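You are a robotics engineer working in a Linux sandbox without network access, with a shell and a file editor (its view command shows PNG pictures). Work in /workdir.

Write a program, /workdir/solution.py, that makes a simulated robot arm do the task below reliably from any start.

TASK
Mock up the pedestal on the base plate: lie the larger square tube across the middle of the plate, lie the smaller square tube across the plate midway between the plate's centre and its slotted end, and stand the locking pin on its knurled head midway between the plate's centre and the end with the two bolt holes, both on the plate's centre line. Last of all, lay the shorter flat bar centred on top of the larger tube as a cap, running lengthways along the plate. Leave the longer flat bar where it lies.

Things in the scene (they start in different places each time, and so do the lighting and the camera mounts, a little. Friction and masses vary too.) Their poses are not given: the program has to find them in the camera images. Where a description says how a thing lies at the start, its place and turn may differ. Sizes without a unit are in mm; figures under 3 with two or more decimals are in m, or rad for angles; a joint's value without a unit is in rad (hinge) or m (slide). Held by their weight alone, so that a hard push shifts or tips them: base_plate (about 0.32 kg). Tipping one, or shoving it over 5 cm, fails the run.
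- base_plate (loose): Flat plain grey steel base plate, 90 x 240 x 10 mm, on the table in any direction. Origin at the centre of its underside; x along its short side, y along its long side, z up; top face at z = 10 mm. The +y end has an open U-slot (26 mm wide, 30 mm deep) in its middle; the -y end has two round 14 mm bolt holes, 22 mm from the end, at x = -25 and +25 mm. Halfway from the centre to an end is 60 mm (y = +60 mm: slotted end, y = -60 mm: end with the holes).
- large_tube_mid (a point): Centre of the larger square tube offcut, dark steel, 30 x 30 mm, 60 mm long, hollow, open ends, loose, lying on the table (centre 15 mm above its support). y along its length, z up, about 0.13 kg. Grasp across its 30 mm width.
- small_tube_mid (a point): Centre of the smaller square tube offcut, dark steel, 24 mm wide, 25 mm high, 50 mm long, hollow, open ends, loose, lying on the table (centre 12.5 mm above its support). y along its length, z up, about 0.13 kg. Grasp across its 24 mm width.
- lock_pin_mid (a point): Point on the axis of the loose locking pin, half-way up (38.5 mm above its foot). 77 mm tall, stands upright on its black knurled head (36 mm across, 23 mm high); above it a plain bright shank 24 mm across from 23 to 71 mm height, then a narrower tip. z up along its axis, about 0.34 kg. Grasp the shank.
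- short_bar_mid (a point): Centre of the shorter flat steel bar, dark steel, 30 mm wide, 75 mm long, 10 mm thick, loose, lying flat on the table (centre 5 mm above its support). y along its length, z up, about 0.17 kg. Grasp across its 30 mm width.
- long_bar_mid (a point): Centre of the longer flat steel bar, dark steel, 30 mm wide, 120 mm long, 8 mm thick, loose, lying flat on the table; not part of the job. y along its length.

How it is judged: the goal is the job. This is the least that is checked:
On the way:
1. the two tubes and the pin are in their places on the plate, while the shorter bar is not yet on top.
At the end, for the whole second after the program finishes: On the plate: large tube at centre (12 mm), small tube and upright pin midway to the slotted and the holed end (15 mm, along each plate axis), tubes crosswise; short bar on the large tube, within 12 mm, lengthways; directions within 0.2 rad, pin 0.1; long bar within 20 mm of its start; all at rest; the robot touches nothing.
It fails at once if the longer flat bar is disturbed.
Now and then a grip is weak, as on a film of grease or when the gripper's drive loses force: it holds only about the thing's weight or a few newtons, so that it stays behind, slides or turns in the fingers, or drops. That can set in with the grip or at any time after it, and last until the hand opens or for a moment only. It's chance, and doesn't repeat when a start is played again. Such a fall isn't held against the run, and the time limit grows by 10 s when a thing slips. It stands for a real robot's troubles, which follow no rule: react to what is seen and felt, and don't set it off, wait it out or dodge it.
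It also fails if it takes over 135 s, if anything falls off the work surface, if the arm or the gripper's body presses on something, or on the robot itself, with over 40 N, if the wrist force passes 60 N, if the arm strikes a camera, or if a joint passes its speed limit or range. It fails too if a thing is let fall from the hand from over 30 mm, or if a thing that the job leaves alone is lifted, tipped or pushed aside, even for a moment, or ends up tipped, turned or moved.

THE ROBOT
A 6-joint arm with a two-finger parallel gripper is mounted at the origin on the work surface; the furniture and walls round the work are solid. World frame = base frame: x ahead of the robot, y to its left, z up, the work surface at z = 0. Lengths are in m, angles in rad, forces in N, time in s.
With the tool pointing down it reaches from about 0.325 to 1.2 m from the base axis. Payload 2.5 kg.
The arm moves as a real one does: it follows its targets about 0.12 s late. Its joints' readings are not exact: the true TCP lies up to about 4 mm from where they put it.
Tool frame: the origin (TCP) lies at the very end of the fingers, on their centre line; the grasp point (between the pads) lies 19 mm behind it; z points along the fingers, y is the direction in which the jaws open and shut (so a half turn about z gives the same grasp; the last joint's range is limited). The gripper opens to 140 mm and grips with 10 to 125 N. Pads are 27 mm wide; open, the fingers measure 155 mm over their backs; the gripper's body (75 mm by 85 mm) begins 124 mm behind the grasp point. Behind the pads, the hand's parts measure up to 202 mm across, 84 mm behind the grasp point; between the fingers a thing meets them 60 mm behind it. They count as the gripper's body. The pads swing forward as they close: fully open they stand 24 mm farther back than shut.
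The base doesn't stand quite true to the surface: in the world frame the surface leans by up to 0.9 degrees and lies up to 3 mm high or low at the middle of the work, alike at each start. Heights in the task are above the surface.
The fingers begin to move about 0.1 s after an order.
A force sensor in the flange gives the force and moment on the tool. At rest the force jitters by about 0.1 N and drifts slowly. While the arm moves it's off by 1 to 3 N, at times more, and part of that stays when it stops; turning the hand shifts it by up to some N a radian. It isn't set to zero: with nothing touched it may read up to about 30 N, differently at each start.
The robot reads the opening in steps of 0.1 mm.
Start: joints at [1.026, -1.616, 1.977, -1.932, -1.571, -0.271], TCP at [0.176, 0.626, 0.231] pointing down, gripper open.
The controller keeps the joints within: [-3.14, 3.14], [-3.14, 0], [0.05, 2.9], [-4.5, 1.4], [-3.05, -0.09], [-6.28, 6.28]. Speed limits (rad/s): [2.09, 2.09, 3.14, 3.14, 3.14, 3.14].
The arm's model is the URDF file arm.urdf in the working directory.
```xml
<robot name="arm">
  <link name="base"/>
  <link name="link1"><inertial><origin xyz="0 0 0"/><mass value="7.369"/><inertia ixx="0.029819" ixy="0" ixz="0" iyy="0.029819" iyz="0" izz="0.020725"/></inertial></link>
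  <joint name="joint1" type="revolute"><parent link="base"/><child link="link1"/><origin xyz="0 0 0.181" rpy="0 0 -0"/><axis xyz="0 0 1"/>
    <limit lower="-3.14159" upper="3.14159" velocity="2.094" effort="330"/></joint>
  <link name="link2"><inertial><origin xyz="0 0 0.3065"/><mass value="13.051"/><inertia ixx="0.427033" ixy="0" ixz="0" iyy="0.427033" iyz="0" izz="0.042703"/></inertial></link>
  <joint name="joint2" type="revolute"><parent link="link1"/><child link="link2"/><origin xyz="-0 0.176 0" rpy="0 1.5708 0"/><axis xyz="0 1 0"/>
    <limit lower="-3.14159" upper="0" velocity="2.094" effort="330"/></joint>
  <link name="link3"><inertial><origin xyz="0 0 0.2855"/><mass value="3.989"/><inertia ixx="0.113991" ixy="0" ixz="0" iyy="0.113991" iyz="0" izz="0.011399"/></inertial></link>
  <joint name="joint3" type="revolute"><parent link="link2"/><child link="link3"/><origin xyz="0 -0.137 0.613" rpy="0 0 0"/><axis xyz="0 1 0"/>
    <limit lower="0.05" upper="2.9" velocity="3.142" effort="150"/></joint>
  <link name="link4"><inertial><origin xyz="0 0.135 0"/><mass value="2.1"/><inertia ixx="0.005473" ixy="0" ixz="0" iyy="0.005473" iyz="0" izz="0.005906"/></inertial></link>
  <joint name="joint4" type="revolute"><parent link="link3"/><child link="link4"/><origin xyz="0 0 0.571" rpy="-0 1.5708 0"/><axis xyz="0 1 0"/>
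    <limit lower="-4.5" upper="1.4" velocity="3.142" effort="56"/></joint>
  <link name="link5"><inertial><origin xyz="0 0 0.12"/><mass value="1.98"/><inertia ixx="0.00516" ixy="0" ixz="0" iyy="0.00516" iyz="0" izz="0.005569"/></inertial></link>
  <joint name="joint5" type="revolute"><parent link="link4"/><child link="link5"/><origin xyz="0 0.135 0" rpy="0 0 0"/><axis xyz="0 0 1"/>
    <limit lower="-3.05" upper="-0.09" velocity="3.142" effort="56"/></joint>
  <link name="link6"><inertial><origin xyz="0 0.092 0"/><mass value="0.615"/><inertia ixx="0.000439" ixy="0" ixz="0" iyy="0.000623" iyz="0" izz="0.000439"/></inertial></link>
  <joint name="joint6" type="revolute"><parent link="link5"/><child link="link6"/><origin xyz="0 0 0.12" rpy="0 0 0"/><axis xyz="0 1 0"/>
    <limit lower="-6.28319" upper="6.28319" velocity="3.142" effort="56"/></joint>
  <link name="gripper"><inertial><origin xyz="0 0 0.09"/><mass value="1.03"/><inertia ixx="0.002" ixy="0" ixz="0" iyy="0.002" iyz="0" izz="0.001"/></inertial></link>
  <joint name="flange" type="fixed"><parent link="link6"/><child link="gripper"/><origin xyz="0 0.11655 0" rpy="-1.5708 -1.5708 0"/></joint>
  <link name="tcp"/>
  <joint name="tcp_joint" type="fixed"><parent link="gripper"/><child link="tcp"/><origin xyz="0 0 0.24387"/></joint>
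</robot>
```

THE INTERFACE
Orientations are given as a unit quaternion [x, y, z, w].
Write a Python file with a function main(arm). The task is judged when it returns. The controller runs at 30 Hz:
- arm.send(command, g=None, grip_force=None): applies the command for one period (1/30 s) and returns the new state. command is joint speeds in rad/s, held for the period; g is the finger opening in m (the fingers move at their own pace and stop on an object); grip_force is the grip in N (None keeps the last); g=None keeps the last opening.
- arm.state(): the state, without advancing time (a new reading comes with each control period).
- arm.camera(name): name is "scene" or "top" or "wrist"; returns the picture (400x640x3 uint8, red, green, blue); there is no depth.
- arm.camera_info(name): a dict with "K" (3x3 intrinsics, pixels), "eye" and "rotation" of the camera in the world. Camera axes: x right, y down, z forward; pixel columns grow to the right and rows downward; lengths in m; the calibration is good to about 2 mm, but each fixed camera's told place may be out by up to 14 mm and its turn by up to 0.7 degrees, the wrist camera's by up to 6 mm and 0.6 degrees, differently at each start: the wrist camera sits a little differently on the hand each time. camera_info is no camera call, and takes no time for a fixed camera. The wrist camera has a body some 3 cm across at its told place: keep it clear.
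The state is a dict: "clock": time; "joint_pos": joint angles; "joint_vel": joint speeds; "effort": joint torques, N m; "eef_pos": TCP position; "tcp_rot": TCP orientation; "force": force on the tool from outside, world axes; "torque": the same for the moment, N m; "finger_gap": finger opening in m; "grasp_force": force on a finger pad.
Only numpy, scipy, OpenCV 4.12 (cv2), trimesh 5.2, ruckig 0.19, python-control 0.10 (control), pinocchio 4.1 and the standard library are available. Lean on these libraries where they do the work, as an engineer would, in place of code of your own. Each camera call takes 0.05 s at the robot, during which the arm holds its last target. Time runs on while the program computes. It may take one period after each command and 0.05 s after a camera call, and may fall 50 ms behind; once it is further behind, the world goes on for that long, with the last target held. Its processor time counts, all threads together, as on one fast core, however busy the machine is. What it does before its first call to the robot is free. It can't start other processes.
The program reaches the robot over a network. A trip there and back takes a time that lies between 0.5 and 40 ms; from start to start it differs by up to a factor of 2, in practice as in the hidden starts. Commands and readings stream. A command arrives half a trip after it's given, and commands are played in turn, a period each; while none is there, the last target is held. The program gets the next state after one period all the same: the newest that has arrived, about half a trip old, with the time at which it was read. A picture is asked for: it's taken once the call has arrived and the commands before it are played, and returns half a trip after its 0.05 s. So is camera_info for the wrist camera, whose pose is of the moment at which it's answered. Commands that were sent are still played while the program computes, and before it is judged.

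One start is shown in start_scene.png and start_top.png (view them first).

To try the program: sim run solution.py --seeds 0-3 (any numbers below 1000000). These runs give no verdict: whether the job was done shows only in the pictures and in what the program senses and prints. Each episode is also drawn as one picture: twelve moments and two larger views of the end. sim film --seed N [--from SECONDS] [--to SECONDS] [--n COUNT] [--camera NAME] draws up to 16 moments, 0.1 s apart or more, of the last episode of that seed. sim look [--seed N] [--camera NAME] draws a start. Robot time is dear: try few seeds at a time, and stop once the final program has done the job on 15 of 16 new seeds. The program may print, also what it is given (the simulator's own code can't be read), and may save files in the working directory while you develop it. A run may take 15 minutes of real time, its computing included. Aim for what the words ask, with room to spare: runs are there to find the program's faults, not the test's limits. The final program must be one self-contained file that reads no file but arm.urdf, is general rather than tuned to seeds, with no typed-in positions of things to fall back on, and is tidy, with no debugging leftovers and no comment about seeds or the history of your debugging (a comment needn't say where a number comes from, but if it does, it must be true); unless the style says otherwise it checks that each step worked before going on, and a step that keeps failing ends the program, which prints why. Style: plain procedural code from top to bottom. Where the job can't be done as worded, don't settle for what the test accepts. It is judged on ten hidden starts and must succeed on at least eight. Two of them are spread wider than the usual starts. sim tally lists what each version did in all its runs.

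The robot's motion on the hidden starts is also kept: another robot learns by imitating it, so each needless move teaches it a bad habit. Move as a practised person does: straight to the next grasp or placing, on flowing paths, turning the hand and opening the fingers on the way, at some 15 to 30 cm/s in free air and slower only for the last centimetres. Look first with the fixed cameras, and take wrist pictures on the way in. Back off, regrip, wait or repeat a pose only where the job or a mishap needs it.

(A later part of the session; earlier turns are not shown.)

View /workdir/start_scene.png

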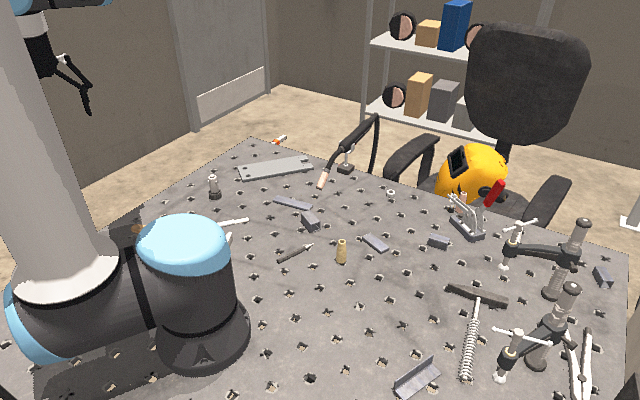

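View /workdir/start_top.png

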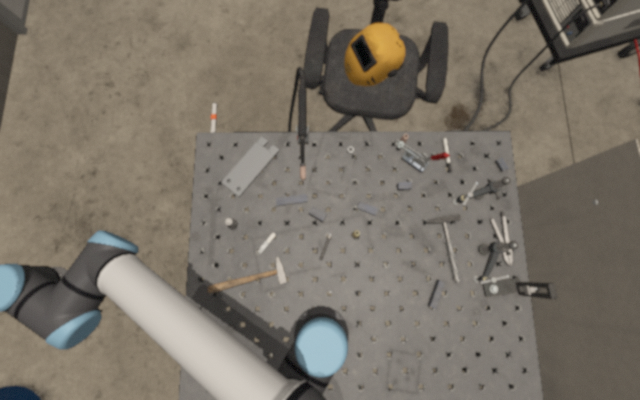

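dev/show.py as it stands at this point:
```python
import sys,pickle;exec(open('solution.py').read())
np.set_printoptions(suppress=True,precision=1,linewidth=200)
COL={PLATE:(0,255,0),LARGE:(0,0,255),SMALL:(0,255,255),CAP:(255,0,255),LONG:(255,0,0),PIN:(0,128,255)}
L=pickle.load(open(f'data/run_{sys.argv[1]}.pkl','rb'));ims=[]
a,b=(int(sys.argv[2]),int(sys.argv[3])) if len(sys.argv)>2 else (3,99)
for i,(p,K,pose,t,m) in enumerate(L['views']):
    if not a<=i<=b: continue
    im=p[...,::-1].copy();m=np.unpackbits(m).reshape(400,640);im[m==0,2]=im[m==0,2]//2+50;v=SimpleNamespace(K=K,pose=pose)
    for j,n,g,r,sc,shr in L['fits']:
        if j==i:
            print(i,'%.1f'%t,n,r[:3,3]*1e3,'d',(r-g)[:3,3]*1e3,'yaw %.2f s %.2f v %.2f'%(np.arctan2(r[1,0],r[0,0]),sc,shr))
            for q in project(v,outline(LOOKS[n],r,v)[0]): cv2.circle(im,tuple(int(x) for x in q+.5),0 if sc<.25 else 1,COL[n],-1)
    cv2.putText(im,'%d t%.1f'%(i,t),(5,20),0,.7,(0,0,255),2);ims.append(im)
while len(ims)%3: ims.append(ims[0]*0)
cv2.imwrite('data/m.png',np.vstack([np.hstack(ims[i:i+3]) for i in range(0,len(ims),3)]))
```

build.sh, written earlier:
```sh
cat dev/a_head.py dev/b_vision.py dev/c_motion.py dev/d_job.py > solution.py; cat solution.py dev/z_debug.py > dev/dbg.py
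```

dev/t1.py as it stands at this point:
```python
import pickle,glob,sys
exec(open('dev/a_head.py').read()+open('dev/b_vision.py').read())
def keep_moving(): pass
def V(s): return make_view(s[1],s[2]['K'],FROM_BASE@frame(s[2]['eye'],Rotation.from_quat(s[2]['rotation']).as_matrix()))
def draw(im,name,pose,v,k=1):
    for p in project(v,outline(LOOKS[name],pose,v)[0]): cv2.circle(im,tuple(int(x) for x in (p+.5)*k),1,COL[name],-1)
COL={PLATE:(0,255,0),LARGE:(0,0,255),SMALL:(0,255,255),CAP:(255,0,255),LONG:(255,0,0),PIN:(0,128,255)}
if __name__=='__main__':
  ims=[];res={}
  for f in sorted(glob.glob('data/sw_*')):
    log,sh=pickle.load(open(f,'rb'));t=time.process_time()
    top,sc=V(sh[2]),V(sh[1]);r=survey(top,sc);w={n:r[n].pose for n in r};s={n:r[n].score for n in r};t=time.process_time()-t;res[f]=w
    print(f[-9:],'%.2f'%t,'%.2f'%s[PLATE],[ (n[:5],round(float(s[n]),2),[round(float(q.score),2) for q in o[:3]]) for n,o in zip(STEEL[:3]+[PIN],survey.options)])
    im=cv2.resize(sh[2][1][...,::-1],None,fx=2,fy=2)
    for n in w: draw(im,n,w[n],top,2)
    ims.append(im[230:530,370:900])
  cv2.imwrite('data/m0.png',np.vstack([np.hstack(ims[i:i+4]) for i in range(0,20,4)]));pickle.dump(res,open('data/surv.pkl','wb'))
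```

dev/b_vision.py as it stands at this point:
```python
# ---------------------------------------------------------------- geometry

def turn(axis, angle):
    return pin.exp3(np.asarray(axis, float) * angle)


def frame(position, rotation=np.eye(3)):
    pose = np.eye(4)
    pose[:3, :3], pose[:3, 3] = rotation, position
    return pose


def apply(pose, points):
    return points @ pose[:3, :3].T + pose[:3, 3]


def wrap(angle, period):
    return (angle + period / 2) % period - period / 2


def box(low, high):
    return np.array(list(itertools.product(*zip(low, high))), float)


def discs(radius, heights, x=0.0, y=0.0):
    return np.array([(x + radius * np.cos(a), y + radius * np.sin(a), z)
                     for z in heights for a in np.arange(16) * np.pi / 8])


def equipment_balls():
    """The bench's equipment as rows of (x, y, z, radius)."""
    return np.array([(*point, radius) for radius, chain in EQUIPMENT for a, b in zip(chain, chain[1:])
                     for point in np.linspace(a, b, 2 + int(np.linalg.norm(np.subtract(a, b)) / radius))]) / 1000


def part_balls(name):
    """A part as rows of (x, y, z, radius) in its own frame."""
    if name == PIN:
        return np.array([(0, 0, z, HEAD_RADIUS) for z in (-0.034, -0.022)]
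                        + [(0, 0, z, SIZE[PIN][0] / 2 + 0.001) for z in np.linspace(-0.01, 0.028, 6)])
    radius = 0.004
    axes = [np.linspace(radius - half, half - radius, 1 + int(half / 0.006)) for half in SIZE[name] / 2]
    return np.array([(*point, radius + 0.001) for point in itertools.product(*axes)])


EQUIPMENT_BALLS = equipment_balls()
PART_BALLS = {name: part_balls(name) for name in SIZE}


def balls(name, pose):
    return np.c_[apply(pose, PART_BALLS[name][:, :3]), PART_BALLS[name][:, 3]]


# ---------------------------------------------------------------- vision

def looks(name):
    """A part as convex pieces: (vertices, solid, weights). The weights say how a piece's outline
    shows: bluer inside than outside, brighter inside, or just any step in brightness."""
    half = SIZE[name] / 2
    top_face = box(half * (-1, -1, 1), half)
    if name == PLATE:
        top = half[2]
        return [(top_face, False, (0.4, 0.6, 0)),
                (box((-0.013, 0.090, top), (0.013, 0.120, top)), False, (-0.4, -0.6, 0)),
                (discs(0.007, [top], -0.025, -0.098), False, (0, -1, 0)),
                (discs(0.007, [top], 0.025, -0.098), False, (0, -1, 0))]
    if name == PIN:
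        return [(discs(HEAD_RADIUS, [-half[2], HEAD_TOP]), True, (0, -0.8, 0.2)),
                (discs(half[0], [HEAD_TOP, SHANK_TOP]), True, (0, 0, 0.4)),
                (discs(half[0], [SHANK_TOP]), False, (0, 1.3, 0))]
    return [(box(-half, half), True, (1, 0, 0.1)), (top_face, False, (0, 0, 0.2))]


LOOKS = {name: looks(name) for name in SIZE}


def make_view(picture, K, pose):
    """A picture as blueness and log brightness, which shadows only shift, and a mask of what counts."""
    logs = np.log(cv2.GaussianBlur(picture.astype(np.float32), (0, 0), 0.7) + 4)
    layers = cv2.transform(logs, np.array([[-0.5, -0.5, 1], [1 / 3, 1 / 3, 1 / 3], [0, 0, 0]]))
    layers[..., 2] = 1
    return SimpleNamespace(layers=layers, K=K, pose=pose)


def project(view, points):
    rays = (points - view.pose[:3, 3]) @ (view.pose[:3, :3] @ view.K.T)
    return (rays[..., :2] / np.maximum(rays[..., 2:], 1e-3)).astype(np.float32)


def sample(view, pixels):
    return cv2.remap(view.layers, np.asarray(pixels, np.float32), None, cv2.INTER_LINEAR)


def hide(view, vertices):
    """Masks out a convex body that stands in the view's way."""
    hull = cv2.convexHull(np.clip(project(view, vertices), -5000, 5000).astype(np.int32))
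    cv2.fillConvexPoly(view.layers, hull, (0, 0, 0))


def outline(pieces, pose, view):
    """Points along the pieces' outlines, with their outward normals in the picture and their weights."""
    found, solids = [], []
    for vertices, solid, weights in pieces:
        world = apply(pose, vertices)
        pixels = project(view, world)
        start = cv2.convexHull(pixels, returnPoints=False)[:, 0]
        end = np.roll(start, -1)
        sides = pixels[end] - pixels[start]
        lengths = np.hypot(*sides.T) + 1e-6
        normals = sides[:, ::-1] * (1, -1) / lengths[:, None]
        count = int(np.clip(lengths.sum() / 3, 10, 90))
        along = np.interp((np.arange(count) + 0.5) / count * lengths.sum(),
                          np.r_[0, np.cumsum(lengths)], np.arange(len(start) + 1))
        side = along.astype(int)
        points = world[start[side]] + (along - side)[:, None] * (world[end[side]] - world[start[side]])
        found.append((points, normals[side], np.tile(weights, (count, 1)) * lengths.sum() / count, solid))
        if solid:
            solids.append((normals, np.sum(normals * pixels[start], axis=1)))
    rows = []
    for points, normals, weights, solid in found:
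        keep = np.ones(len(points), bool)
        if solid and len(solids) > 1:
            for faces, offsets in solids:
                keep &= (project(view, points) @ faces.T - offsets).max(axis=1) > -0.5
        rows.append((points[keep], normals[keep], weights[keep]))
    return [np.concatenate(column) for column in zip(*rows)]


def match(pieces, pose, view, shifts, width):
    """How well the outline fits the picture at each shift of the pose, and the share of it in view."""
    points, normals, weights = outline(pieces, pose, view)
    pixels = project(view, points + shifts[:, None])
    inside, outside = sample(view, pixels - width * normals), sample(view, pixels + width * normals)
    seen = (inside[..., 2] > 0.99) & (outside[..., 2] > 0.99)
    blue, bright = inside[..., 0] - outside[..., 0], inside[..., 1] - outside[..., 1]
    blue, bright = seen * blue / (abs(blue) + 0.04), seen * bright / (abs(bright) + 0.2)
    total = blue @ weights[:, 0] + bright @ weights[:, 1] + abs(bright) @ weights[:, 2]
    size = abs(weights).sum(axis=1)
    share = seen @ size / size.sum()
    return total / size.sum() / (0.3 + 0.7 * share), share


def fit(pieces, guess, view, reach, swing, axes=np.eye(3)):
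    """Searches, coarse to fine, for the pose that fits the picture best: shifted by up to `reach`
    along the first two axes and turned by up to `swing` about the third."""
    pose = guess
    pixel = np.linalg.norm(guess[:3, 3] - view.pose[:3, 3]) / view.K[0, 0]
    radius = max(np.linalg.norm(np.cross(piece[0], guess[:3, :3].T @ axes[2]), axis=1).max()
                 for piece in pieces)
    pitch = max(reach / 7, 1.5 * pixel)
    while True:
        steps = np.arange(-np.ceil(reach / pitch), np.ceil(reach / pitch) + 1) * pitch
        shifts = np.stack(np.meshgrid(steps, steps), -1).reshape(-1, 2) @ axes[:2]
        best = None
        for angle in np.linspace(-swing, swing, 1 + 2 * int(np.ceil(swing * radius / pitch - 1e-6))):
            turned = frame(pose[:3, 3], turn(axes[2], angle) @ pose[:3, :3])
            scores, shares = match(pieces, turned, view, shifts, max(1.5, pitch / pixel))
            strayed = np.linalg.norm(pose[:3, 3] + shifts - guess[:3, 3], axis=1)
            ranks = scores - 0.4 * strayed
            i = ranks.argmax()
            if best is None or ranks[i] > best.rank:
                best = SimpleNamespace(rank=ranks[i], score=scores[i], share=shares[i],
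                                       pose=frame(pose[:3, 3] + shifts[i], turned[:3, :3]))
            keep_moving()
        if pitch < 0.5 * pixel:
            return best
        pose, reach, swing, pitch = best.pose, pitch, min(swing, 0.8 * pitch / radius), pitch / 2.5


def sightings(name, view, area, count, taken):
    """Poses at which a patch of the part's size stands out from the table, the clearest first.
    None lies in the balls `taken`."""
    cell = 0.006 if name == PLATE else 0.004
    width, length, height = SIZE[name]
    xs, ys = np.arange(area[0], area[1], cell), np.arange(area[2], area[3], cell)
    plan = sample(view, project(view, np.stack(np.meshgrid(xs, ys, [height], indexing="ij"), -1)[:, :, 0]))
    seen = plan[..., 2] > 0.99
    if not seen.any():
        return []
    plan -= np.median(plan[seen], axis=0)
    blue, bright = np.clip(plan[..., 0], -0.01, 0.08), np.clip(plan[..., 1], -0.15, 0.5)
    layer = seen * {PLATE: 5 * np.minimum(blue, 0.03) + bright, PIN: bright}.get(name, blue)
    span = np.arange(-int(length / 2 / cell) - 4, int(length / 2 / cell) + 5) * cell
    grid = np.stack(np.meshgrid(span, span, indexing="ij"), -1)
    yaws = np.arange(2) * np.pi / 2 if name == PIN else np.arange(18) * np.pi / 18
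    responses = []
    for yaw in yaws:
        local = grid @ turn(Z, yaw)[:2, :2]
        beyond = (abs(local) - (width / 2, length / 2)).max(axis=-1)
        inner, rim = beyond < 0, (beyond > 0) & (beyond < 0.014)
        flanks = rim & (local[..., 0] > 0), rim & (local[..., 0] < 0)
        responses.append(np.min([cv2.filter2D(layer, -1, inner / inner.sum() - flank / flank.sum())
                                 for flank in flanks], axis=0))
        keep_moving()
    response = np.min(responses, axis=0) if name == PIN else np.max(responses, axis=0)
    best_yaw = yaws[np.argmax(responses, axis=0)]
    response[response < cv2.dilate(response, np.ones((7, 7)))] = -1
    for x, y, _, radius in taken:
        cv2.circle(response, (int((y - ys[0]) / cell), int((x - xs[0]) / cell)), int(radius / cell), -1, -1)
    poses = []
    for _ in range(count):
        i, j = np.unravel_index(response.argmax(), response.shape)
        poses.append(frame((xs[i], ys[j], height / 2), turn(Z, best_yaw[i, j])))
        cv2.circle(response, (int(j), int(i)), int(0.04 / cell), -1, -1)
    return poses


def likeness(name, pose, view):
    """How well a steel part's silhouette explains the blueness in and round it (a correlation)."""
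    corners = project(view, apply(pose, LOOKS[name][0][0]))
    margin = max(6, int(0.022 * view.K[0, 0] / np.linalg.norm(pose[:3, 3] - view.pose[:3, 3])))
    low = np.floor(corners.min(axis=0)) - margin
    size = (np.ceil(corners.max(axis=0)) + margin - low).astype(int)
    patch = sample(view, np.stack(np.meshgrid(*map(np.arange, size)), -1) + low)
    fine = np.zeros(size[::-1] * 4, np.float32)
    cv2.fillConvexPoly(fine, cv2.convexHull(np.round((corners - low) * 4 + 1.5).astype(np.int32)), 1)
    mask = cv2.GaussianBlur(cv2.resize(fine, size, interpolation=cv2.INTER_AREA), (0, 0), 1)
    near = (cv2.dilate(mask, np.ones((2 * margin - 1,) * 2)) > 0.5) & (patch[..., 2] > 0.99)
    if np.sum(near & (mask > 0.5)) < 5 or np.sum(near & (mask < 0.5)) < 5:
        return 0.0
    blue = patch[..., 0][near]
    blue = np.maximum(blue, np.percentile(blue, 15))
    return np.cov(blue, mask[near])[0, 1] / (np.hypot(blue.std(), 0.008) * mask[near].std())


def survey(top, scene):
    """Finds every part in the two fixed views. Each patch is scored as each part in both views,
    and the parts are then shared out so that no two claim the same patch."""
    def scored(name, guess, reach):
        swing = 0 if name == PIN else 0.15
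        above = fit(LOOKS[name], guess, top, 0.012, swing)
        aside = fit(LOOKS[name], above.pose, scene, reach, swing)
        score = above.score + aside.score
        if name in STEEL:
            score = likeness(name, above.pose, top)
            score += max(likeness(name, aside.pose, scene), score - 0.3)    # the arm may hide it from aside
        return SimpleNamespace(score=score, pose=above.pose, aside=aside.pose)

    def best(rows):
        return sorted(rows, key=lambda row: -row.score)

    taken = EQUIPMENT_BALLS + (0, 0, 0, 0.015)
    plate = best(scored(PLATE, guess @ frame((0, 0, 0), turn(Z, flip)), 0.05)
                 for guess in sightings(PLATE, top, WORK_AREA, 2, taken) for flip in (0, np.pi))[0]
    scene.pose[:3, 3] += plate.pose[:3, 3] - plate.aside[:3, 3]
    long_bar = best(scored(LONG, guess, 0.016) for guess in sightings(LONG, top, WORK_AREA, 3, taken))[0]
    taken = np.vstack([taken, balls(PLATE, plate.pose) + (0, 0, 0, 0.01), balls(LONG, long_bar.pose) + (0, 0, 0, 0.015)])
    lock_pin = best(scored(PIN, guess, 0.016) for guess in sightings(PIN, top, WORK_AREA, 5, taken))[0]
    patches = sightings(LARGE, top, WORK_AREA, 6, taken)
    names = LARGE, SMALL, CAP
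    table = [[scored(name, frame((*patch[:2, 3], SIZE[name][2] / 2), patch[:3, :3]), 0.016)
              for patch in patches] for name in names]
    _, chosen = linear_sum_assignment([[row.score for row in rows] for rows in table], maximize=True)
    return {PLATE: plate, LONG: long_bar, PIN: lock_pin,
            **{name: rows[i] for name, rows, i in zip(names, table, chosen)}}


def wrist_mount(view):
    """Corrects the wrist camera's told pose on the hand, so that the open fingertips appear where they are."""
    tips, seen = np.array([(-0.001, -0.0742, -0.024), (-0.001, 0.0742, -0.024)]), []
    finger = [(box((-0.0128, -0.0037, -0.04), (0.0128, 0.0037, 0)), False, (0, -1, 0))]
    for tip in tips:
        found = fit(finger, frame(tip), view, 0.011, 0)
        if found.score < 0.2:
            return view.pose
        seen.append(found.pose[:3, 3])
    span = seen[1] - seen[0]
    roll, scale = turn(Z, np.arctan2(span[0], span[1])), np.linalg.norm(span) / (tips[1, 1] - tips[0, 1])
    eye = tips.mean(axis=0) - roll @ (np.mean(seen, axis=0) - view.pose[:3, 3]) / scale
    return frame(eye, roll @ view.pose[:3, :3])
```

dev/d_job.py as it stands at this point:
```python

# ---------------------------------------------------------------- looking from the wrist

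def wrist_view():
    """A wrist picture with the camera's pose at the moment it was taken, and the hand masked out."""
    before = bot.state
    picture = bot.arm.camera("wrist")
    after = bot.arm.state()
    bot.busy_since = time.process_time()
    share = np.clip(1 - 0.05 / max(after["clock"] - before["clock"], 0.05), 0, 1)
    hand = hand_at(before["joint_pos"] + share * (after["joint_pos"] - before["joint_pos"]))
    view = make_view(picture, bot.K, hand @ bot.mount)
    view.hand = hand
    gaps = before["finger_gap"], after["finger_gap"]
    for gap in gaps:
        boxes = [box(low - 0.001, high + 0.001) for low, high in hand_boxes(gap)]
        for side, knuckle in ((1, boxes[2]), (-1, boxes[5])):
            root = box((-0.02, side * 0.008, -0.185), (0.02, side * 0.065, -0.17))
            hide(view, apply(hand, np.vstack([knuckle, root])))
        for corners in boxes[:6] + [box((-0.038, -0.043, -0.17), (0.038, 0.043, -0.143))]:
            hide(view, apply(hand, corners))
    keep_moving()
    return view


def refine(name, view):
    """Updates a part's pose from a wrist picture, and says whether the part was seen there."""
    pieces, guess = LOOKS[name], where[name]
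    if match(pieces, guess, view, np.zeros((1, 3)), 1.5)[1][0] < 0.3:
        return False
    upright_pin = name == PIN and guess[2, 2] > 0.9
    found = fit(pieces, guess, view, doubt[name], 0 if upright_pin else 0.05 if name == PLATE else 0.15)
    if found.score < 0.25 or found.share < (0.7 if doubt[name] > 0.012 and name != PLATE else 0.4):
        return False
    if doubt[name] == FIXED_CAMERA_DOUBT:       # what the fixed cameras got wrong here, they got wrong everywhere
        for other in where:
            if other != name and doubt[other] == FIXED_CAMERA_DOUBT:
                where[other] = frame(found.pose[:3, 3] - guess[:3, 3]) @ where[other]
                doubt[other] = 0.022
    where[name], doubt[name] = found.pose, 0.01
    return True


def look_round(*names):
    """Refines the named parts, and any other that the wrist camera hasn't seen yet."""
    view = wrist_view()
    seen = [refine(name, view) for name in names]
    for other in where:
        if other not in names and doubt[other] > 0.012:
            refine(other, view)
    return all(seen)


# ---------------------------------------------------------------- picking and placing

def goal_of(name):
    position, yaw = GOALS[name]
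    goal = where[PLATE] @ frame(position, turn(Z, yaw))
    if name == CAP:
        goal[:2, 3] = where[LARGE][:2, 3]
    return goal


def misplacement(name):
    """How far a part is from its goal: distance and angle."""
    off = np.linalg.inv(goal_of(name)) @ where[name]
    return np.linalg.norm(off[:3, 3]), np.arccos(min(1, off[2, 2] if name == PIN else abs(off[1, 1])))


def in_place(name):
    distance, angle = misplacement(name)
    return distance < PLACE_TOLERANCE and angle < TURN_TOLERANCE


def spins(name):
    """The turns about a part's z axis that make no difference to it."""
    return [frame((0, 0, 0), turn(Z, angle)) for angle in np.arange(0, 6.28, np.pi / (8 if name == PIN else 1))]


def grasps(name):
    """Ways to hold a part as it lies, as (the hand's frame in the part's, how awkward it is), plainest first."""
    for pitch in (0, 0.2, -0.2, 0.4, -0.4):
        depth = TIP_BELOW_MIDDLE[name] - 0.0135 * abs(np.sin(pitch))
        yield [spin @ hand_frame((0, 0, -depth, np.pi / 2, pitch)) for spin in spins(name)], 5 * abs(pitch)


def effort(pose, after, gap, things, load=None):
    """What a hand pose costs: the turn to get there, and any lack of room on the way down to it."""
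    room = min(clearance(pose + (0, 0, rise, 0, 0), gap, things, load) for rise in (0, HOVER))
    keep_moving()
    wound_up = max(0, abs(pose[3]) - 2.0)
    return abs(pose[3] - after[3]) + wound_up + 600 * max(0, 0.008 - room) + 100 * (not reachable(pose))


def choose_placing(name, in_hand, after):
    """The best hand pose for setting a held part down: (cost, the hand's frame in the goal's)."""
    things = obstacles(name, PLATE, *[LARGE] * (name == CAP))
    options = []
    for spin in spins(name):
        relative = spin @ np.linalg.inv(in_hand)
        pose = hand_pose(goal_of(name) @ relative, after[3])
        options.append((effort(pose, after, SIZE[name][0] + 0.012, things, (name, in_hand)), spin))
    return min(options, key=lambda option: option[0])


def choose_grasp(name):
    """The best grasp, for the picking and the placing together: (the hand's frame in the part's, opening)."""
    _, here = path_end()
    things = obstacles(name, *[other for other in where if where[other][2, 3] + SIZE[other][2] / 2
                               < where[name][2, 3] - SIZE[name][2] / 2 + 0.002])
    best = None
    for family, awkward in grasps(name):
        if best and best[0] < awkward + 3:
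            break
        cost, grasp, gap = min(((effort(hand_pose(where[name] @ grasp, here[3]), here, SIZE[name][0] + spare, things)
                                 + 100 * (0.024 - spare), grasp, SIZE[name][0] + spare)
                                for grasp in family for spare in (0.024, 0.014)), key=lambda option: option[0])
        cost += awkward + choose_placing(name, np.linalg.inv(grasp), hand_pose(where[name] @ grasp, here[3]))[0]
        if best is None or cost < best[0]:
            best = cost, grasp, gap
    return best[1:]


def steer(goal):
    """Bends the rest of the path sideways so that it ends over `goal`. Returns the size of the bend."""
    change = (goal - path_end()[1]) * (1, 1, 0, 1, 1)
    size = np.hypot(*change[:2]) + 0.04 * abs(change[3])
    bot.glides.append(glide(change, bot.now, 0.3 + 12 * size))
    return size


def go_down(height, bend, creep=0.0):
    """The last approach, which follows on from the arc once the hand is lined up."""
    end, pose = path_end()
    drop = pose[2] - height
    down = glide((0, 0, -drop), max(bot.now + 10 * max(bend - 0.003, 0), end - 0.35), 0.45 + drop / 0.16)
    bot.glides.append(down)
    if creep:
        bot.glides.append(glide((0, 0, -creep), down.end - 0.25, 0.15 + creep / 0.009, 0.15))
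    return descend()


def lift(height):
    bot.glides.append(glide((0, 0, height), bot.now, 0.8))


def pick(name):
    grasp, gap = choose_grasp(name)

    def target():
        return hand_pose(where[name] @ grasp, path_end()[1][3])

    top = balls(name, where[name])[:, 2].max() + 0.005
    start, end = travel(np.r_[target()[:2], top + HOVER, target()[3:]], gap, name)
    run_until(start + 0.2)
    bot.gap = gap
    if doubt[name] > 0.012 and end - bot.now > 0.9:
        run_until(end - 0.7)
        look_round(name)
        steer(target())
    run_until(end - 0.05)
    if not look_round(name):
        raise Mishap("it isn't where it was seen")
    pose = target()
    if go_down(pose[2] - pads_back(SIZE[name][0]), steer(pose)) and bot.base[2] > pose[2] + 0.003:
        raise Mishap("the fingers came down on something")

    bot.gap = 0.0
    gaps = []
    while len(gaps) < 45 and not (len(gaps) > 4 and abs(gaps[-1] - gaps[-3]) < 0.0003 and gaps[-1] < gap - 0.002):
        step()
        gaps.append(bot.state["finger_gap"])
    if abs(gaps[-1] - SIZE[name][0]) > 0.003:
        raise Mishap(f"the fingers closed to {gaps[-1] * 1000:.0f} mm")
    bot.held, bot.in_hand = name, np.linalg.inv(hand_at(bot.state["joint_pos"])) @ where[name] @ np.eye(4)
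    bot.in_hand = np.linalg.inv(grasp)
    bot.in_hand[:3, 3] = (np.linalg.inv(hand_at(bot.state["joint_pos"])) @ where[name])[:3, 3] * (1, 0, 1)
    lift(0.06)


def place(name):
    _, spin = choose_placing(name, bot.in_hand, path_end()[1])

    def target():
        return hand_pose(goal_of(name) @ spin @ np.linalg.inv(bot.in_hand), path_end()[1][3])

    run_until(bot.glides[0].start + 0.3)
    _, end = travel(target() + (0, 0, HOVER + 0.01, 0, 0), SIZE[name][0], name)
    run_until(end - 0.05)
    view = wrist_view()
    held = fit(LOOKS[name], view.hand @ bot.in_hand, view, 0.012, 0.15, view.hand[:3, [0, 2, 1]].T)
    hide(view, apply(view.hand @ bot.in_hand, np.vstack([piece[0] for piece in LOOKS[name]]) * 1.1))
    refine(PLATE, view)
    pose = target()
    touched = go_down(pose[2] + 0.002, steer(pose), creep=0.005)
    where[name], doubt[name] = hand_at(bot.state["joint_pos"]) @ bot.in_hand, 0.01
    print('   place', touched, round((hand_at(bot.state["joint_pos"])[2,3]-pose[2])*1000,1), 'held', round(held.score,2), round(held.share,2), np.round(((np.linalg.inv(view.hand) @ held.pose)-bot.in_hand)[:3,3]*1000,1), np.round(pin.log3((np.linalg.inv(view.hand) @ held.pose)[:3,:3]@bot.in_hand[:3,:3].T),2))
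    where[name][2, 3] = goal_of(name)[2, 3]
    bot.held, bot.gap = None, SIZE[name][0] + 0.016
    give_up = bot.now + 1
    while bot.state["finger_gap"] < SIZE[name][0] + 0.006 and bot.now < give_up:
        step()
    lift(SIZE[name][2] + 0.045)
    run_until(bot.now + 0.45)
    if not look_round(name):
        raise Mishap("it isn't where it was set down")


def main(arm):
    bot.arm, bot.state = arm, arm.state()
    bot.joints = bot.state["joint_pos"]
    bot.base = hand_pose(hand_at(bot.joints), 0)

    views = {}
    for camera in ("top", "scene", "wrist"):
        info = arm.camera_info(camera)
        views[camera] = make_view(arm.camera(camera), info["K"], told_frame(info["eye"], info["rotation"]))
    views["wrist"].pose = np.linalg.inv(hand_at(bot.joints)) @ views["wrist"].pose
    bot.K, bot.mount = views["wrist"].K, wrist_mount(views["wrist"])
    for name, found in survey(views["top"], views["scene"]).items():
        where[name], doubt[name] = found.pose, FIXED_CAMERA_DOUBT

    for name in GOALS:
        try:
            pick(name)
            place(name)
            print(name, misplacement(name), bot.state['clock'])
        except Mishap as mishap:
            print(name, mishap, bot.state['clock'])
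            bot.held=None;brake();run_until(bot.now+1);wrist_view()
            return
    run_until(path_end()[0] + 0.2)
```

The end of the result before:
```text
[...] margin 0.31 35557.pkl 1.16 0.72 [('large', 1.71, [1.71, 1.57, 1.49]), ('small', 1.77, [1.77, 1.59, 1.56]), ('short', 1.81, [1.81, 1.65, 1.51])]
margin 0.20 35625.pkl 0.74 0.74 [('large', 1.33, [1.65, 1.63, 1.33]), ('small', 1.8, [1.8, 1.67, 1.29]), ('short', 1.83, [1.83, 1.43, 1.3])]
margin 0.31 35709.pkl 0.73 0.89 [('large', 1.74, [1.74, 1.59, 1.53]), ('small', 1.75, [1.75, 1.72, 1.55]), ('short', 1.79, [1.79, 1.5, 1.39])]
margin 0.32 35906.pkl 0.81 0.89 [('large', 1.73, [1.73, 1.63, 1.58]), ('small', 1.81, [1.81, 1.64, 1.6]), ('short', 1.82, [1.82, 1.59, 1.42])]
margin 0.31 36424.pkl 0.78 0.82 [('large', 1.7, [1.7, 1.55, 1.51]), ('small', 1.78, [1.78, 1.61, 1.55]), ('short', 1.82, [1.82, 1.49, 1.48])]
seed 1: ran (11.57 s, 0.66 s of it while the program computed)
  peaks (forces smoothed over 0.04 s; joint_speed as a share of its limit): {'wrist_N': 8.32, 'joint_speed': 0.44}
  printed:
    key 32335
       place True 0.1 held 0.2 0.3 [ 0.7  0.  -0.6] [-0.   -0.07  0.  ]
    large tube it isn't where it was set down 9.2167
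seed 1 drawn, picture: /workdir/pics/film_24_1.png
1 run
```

```bash
cd /workdir; python3 dev/show.py 32335
```

View /workdir/data/m.png

```text
3 3.1 large tube [505.7 -38.   15. ] d [  7.5 -18.7   0. ] yaw 2.46 s 0.30 v 0.29
3 3.1 long bar [374.7 105.8   4. ] d [  4.7 -20.    0. ] yaw 0.26 s 0.58 v 0.85
3 3.1 small tube [370.8 271.   12.5] d [-0.8 -1.3  0. ] yaw 2.12 s 0.58 v 1.00
4 3.9 large tube [504.6 -36.9  15. ] d [1.7 2.4 0. ] yaw 2.41 s 0.51 v 1.00
5 7.4 large tube [624.4 321.5  93.9] d [ 0.7 -0.2  0.6] yaw 1.27 s 0.20 v 0.30
5 7.4 base plate [627.6 331.3   5. ] d [1.5 2.2 0. ] yaw 2.82 s 0.38 v 0.74
6 9.1 large tube [627.4 331.4  25. ] d [0.  0.2 0. ] yaw 1.24 s 0.24 v 0.71
```

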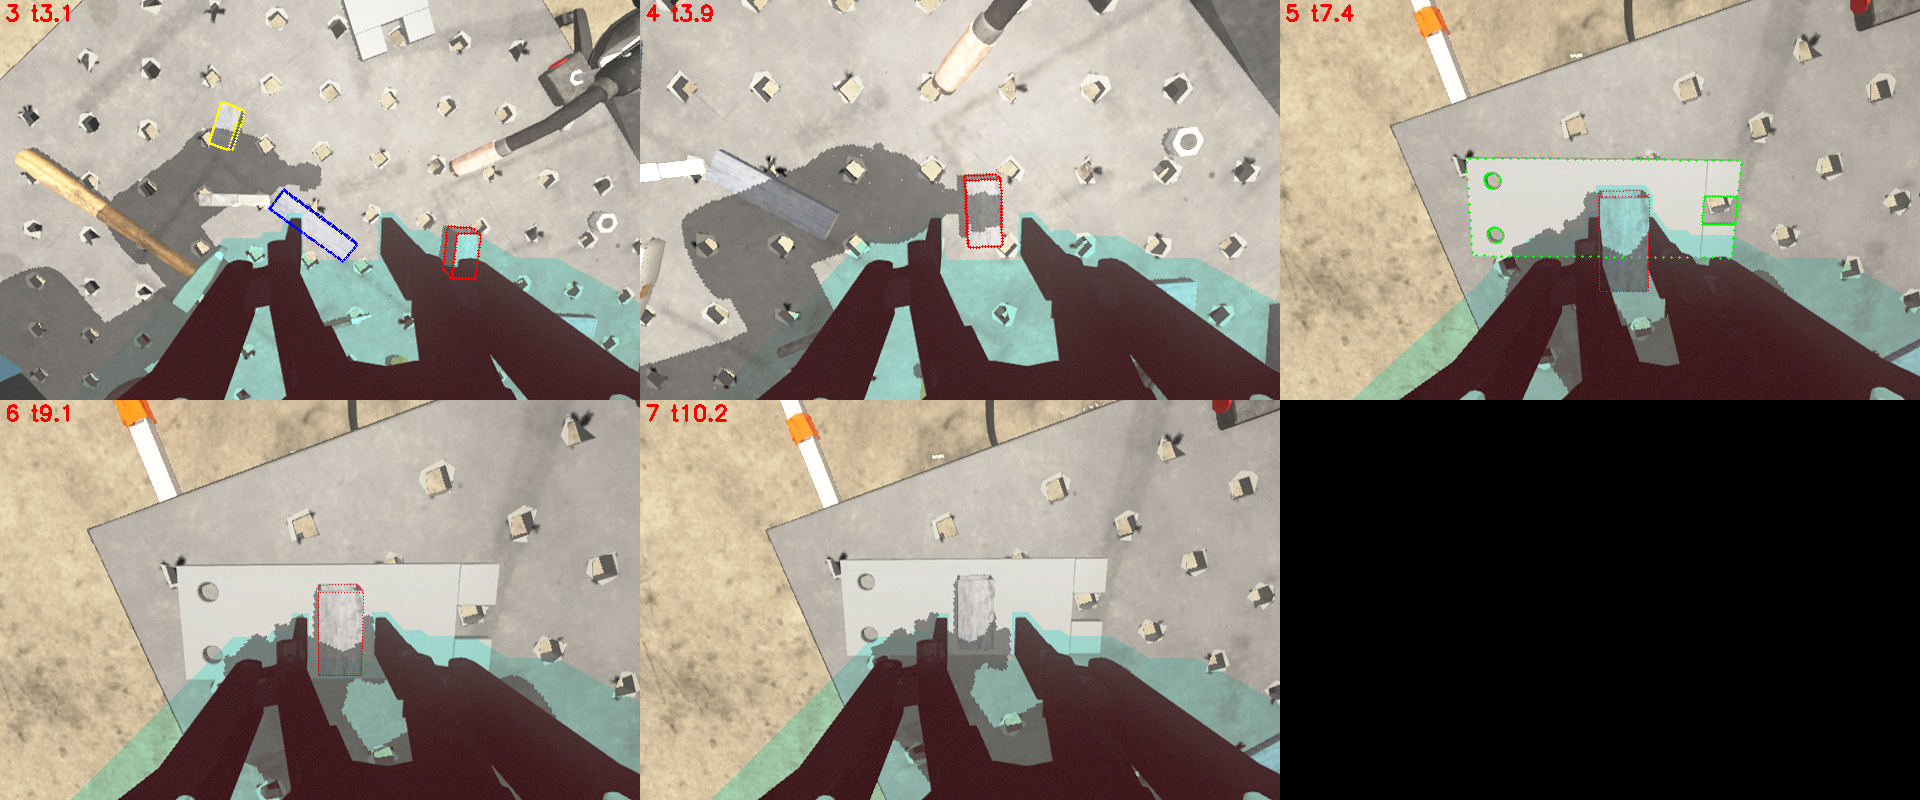

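```bash
cd /workdir; python3 - <<'E'
v=open('dev/b_vision.py').read()
v=v.replace("(1, 0, 0.1)), (top_face, False, (0, 0, 0.2))","(0.8, 0, 0.3)), (top_face, False, (0, 0, 0.25))").replace("abs(blue) + 0.04","abs(blue) + 0.03").replace("abs(bright) + 0.2)","abs(bright) + 0.15)")
a=v.index("def hide(");b=v.index("def outline")
v=v[:a]+'''def cover(view, bodies):
    """The pixels that some convex bodies cover."""
    mask = np.zeros(view.layers.shape[:2], np.uint8)
    for vertices in bodies:
        cv2.fillConvexPoly(mask, cv2.convexHull(np.clip(project(view, vertices), -5000, 5000).astype(np.int32)), 1)
    return mask > 0


'''+v[b:]
open('dev/b_vision.py','w').write(v)
j=open('dev/d_job.py').read()
a=j.index("    gaps = before[");b=j.index("    keep_moving()\n    return view")
j=j[:a]+'''    near_hand = cover(view, [apply(hand, box(low - 0.003, high + 0.003))
                             for state in (before, after) for low, high in hand_boxes(state["finger_gap"])[:7]])
    bright = view.layers[..., 1]
    black = near_hand & (bright < np.median(bright[::4, ::4][near_hand[::4, ::4]]) + 0.6)
    view.layers[..., 2] = 1 - cv2.dilate(black.astype(np.uint8), np.ones((5, 5), np.uint8))
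'''+j[b:]
j=j.replace("    hide(view, apply(view.hand @ bot.in_hand, np.vstack([piece[0] for piece in LOOKS[name]]) * 1.1))","    view.layers[cover(view, [apply(view.hand @ bot.in_hand, piece[0] * 1.1) for piece in LOOKS[name]]), 2] = 0")
j=j.replace("found.score < 0.25","found.score < 0.2")
open('dev/d_job.py','w').write(j)
E
sh dev/build.sh; sim run dev/dbg.py --seeds 0-3
```

```text
seed 0: ran (30.62 s, 0.57 s of it while the program computed)
  peaks (forces smoothed over 0.04 s; joint_speed as a share of its limit): {'wrist_N': 11.28, 'joint_speed': 0.41}
  printed:
    key 34297
       place True 0.1 held 0.39 0.43 [ 0.7 -0.  -0.3] [0. 0. 0.]
    large tube (np.float64(0.0009727058350951157), np.float64(0.010260639721044778)) 8.1917
       place True -0.6 held 0.4 0.4 [ 0.4 -0.  -1.4] [ 0.   -0.01 -0.  ]
    small tube (np.float64(0.0004612501465946702), np.float64(0.008229764192440193)) 15.0583
       place True -0.6 held 0.27 0.46 [ 3.8  0.  -1. ] [-0.   -0.09 -0.  ]
    locking pin (np.float64(0.0012103796170373964), np.float64(0.0005115869281984684)) 22.7083
       place True -0.3 held 0.37 0.52 [-1.4  0.   2.4] [-0.    0.06  0.  ]
    short bar (np.float64(0.0007378604269691108), np.float64(0.01866479483775103)) 28.85
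seed 1: ran (34.82 s, 0.96 s of it while the program computed)
  peaks (forces smoothed over 0.04 s; joint_speed as a share of its limit): {'wrist_N': 9.15, 'joint_speed': 0.44}
  printed:
    key 32335
       place True 0.1 held 0.37 0.47 [0.4 0.  0.2] [-0.  0.  0.]
    large tube (np.float64(7.075384497198601e-05), np.float64(0.006826701762490939)) 9.4833
       place True 0.1 held 0.38 0.42 [ 2.1  0.  -3.5] [-0.   -0.08 -0.  ]
    small tube (np.float64(0.0007878920396033934), np.float64(0.0164881104108693)) 15.6
       place True -0.4 held 0.32 0.47 [3.  0.  3.2] [ 0.   -0.09  0.  ]
    locking pin (np.float64(0.0002637675654489828), np.float64(0.0007692316043017682)) 24.55
       place True -0.3 held 0.32 0.52 [-0.3  0.  -0.5] [ 0.    0.12 -0.  ]
    short bar (np.float64(0.0008837464023451122), np.float64(0.018680995351375095)) 33.05
seed 2: ran (31.29 s, 0.62 s of it while the program computed)
  peaks (forces smoothed over 0.04 s; joint_speed as a share of its limit): {'wrist_N': 13.01, 'joint_speed': 0.55}
  printed:
    key 35020
       place True -0.4 held 0.41 0.45 [-0.3  0.  -0.5] [-0.   -0.07  0.  ]
    large tube (np.float64(0.0009141862733707676), np.float64(3.3423663301391814e-05)) 9.6083
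       place True -0.2 held 0.42 0.42 [ 1.  -0.  -2.3] [0.   0.04 0.  ]
    small tube (np.float64(0.000920574602791115), np.float64(0.012340474866263575)) 15.9917
       place True -0.5 held 0.33 0.48 [ 4.3  0.  -2.3] [-0.  -0.1  0. ]
    locking pin (np.float64(0.0013426291732917036), np.float64(0.0003228102203832899)) 23.4917
       place True -0.1 held 0.37 0.52 [0.6 0.  2.3] [ 0.   -0.09  0.  ]
    short bar (np.float64(0.0007015595363471432), np.float64(0.005659397831720233)) 29.525
seed 3: ran (34.71 s, 0.53 s of it while the program computed)
  peaks (forces smoothed over 0.04 s; joint_speed as a share of its limit): {'wrist_N': 10.8, 'joint_speed': 0.48}
  printed:
    key 33803
       place True 0.1 held 0.32 0.46 [0.7 0.  1.1] [-0.   -0.02  0.  ]
    large tube (np.float64(0.0010073754529890176), np.float64(0.006842890322178313)) 7.7167
       place True -0.2 held 0.34 0.41 [ 1.  -0.  -0.1] [-0.    0.01  0.  ]
    small tube (np.float64(0.0011371531397695092), np.float64(0.012366582143658657)) 15.65
       place True -0.6 held 0.46 0.41 [ 0.5 -0.  -0.5] [-0.  0. -0.]
    locking pin (np.float64(0.0008261969163798374), np.float64(0.00041543052645745207)) 24.05
       place True -0.8 held 0.42 0.52 [-0.7  0.   4.5] [-0.   -0.09  0.  ]
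    short bar (np.float64(0.00039856691987985197), np.float64(1.637798957427394e-05)) 32.9083
seed 0 drawn, picture: /workdir/pics/film_28_0.png
seed 1 drawn, picture: /workdir/pics/film_28_1.png
seed 2 drawn, picture: /workdir/pics/film_28_2.png
seed 3 drawn, picture: /workdir/pics/film_28_3.png
4 run
```

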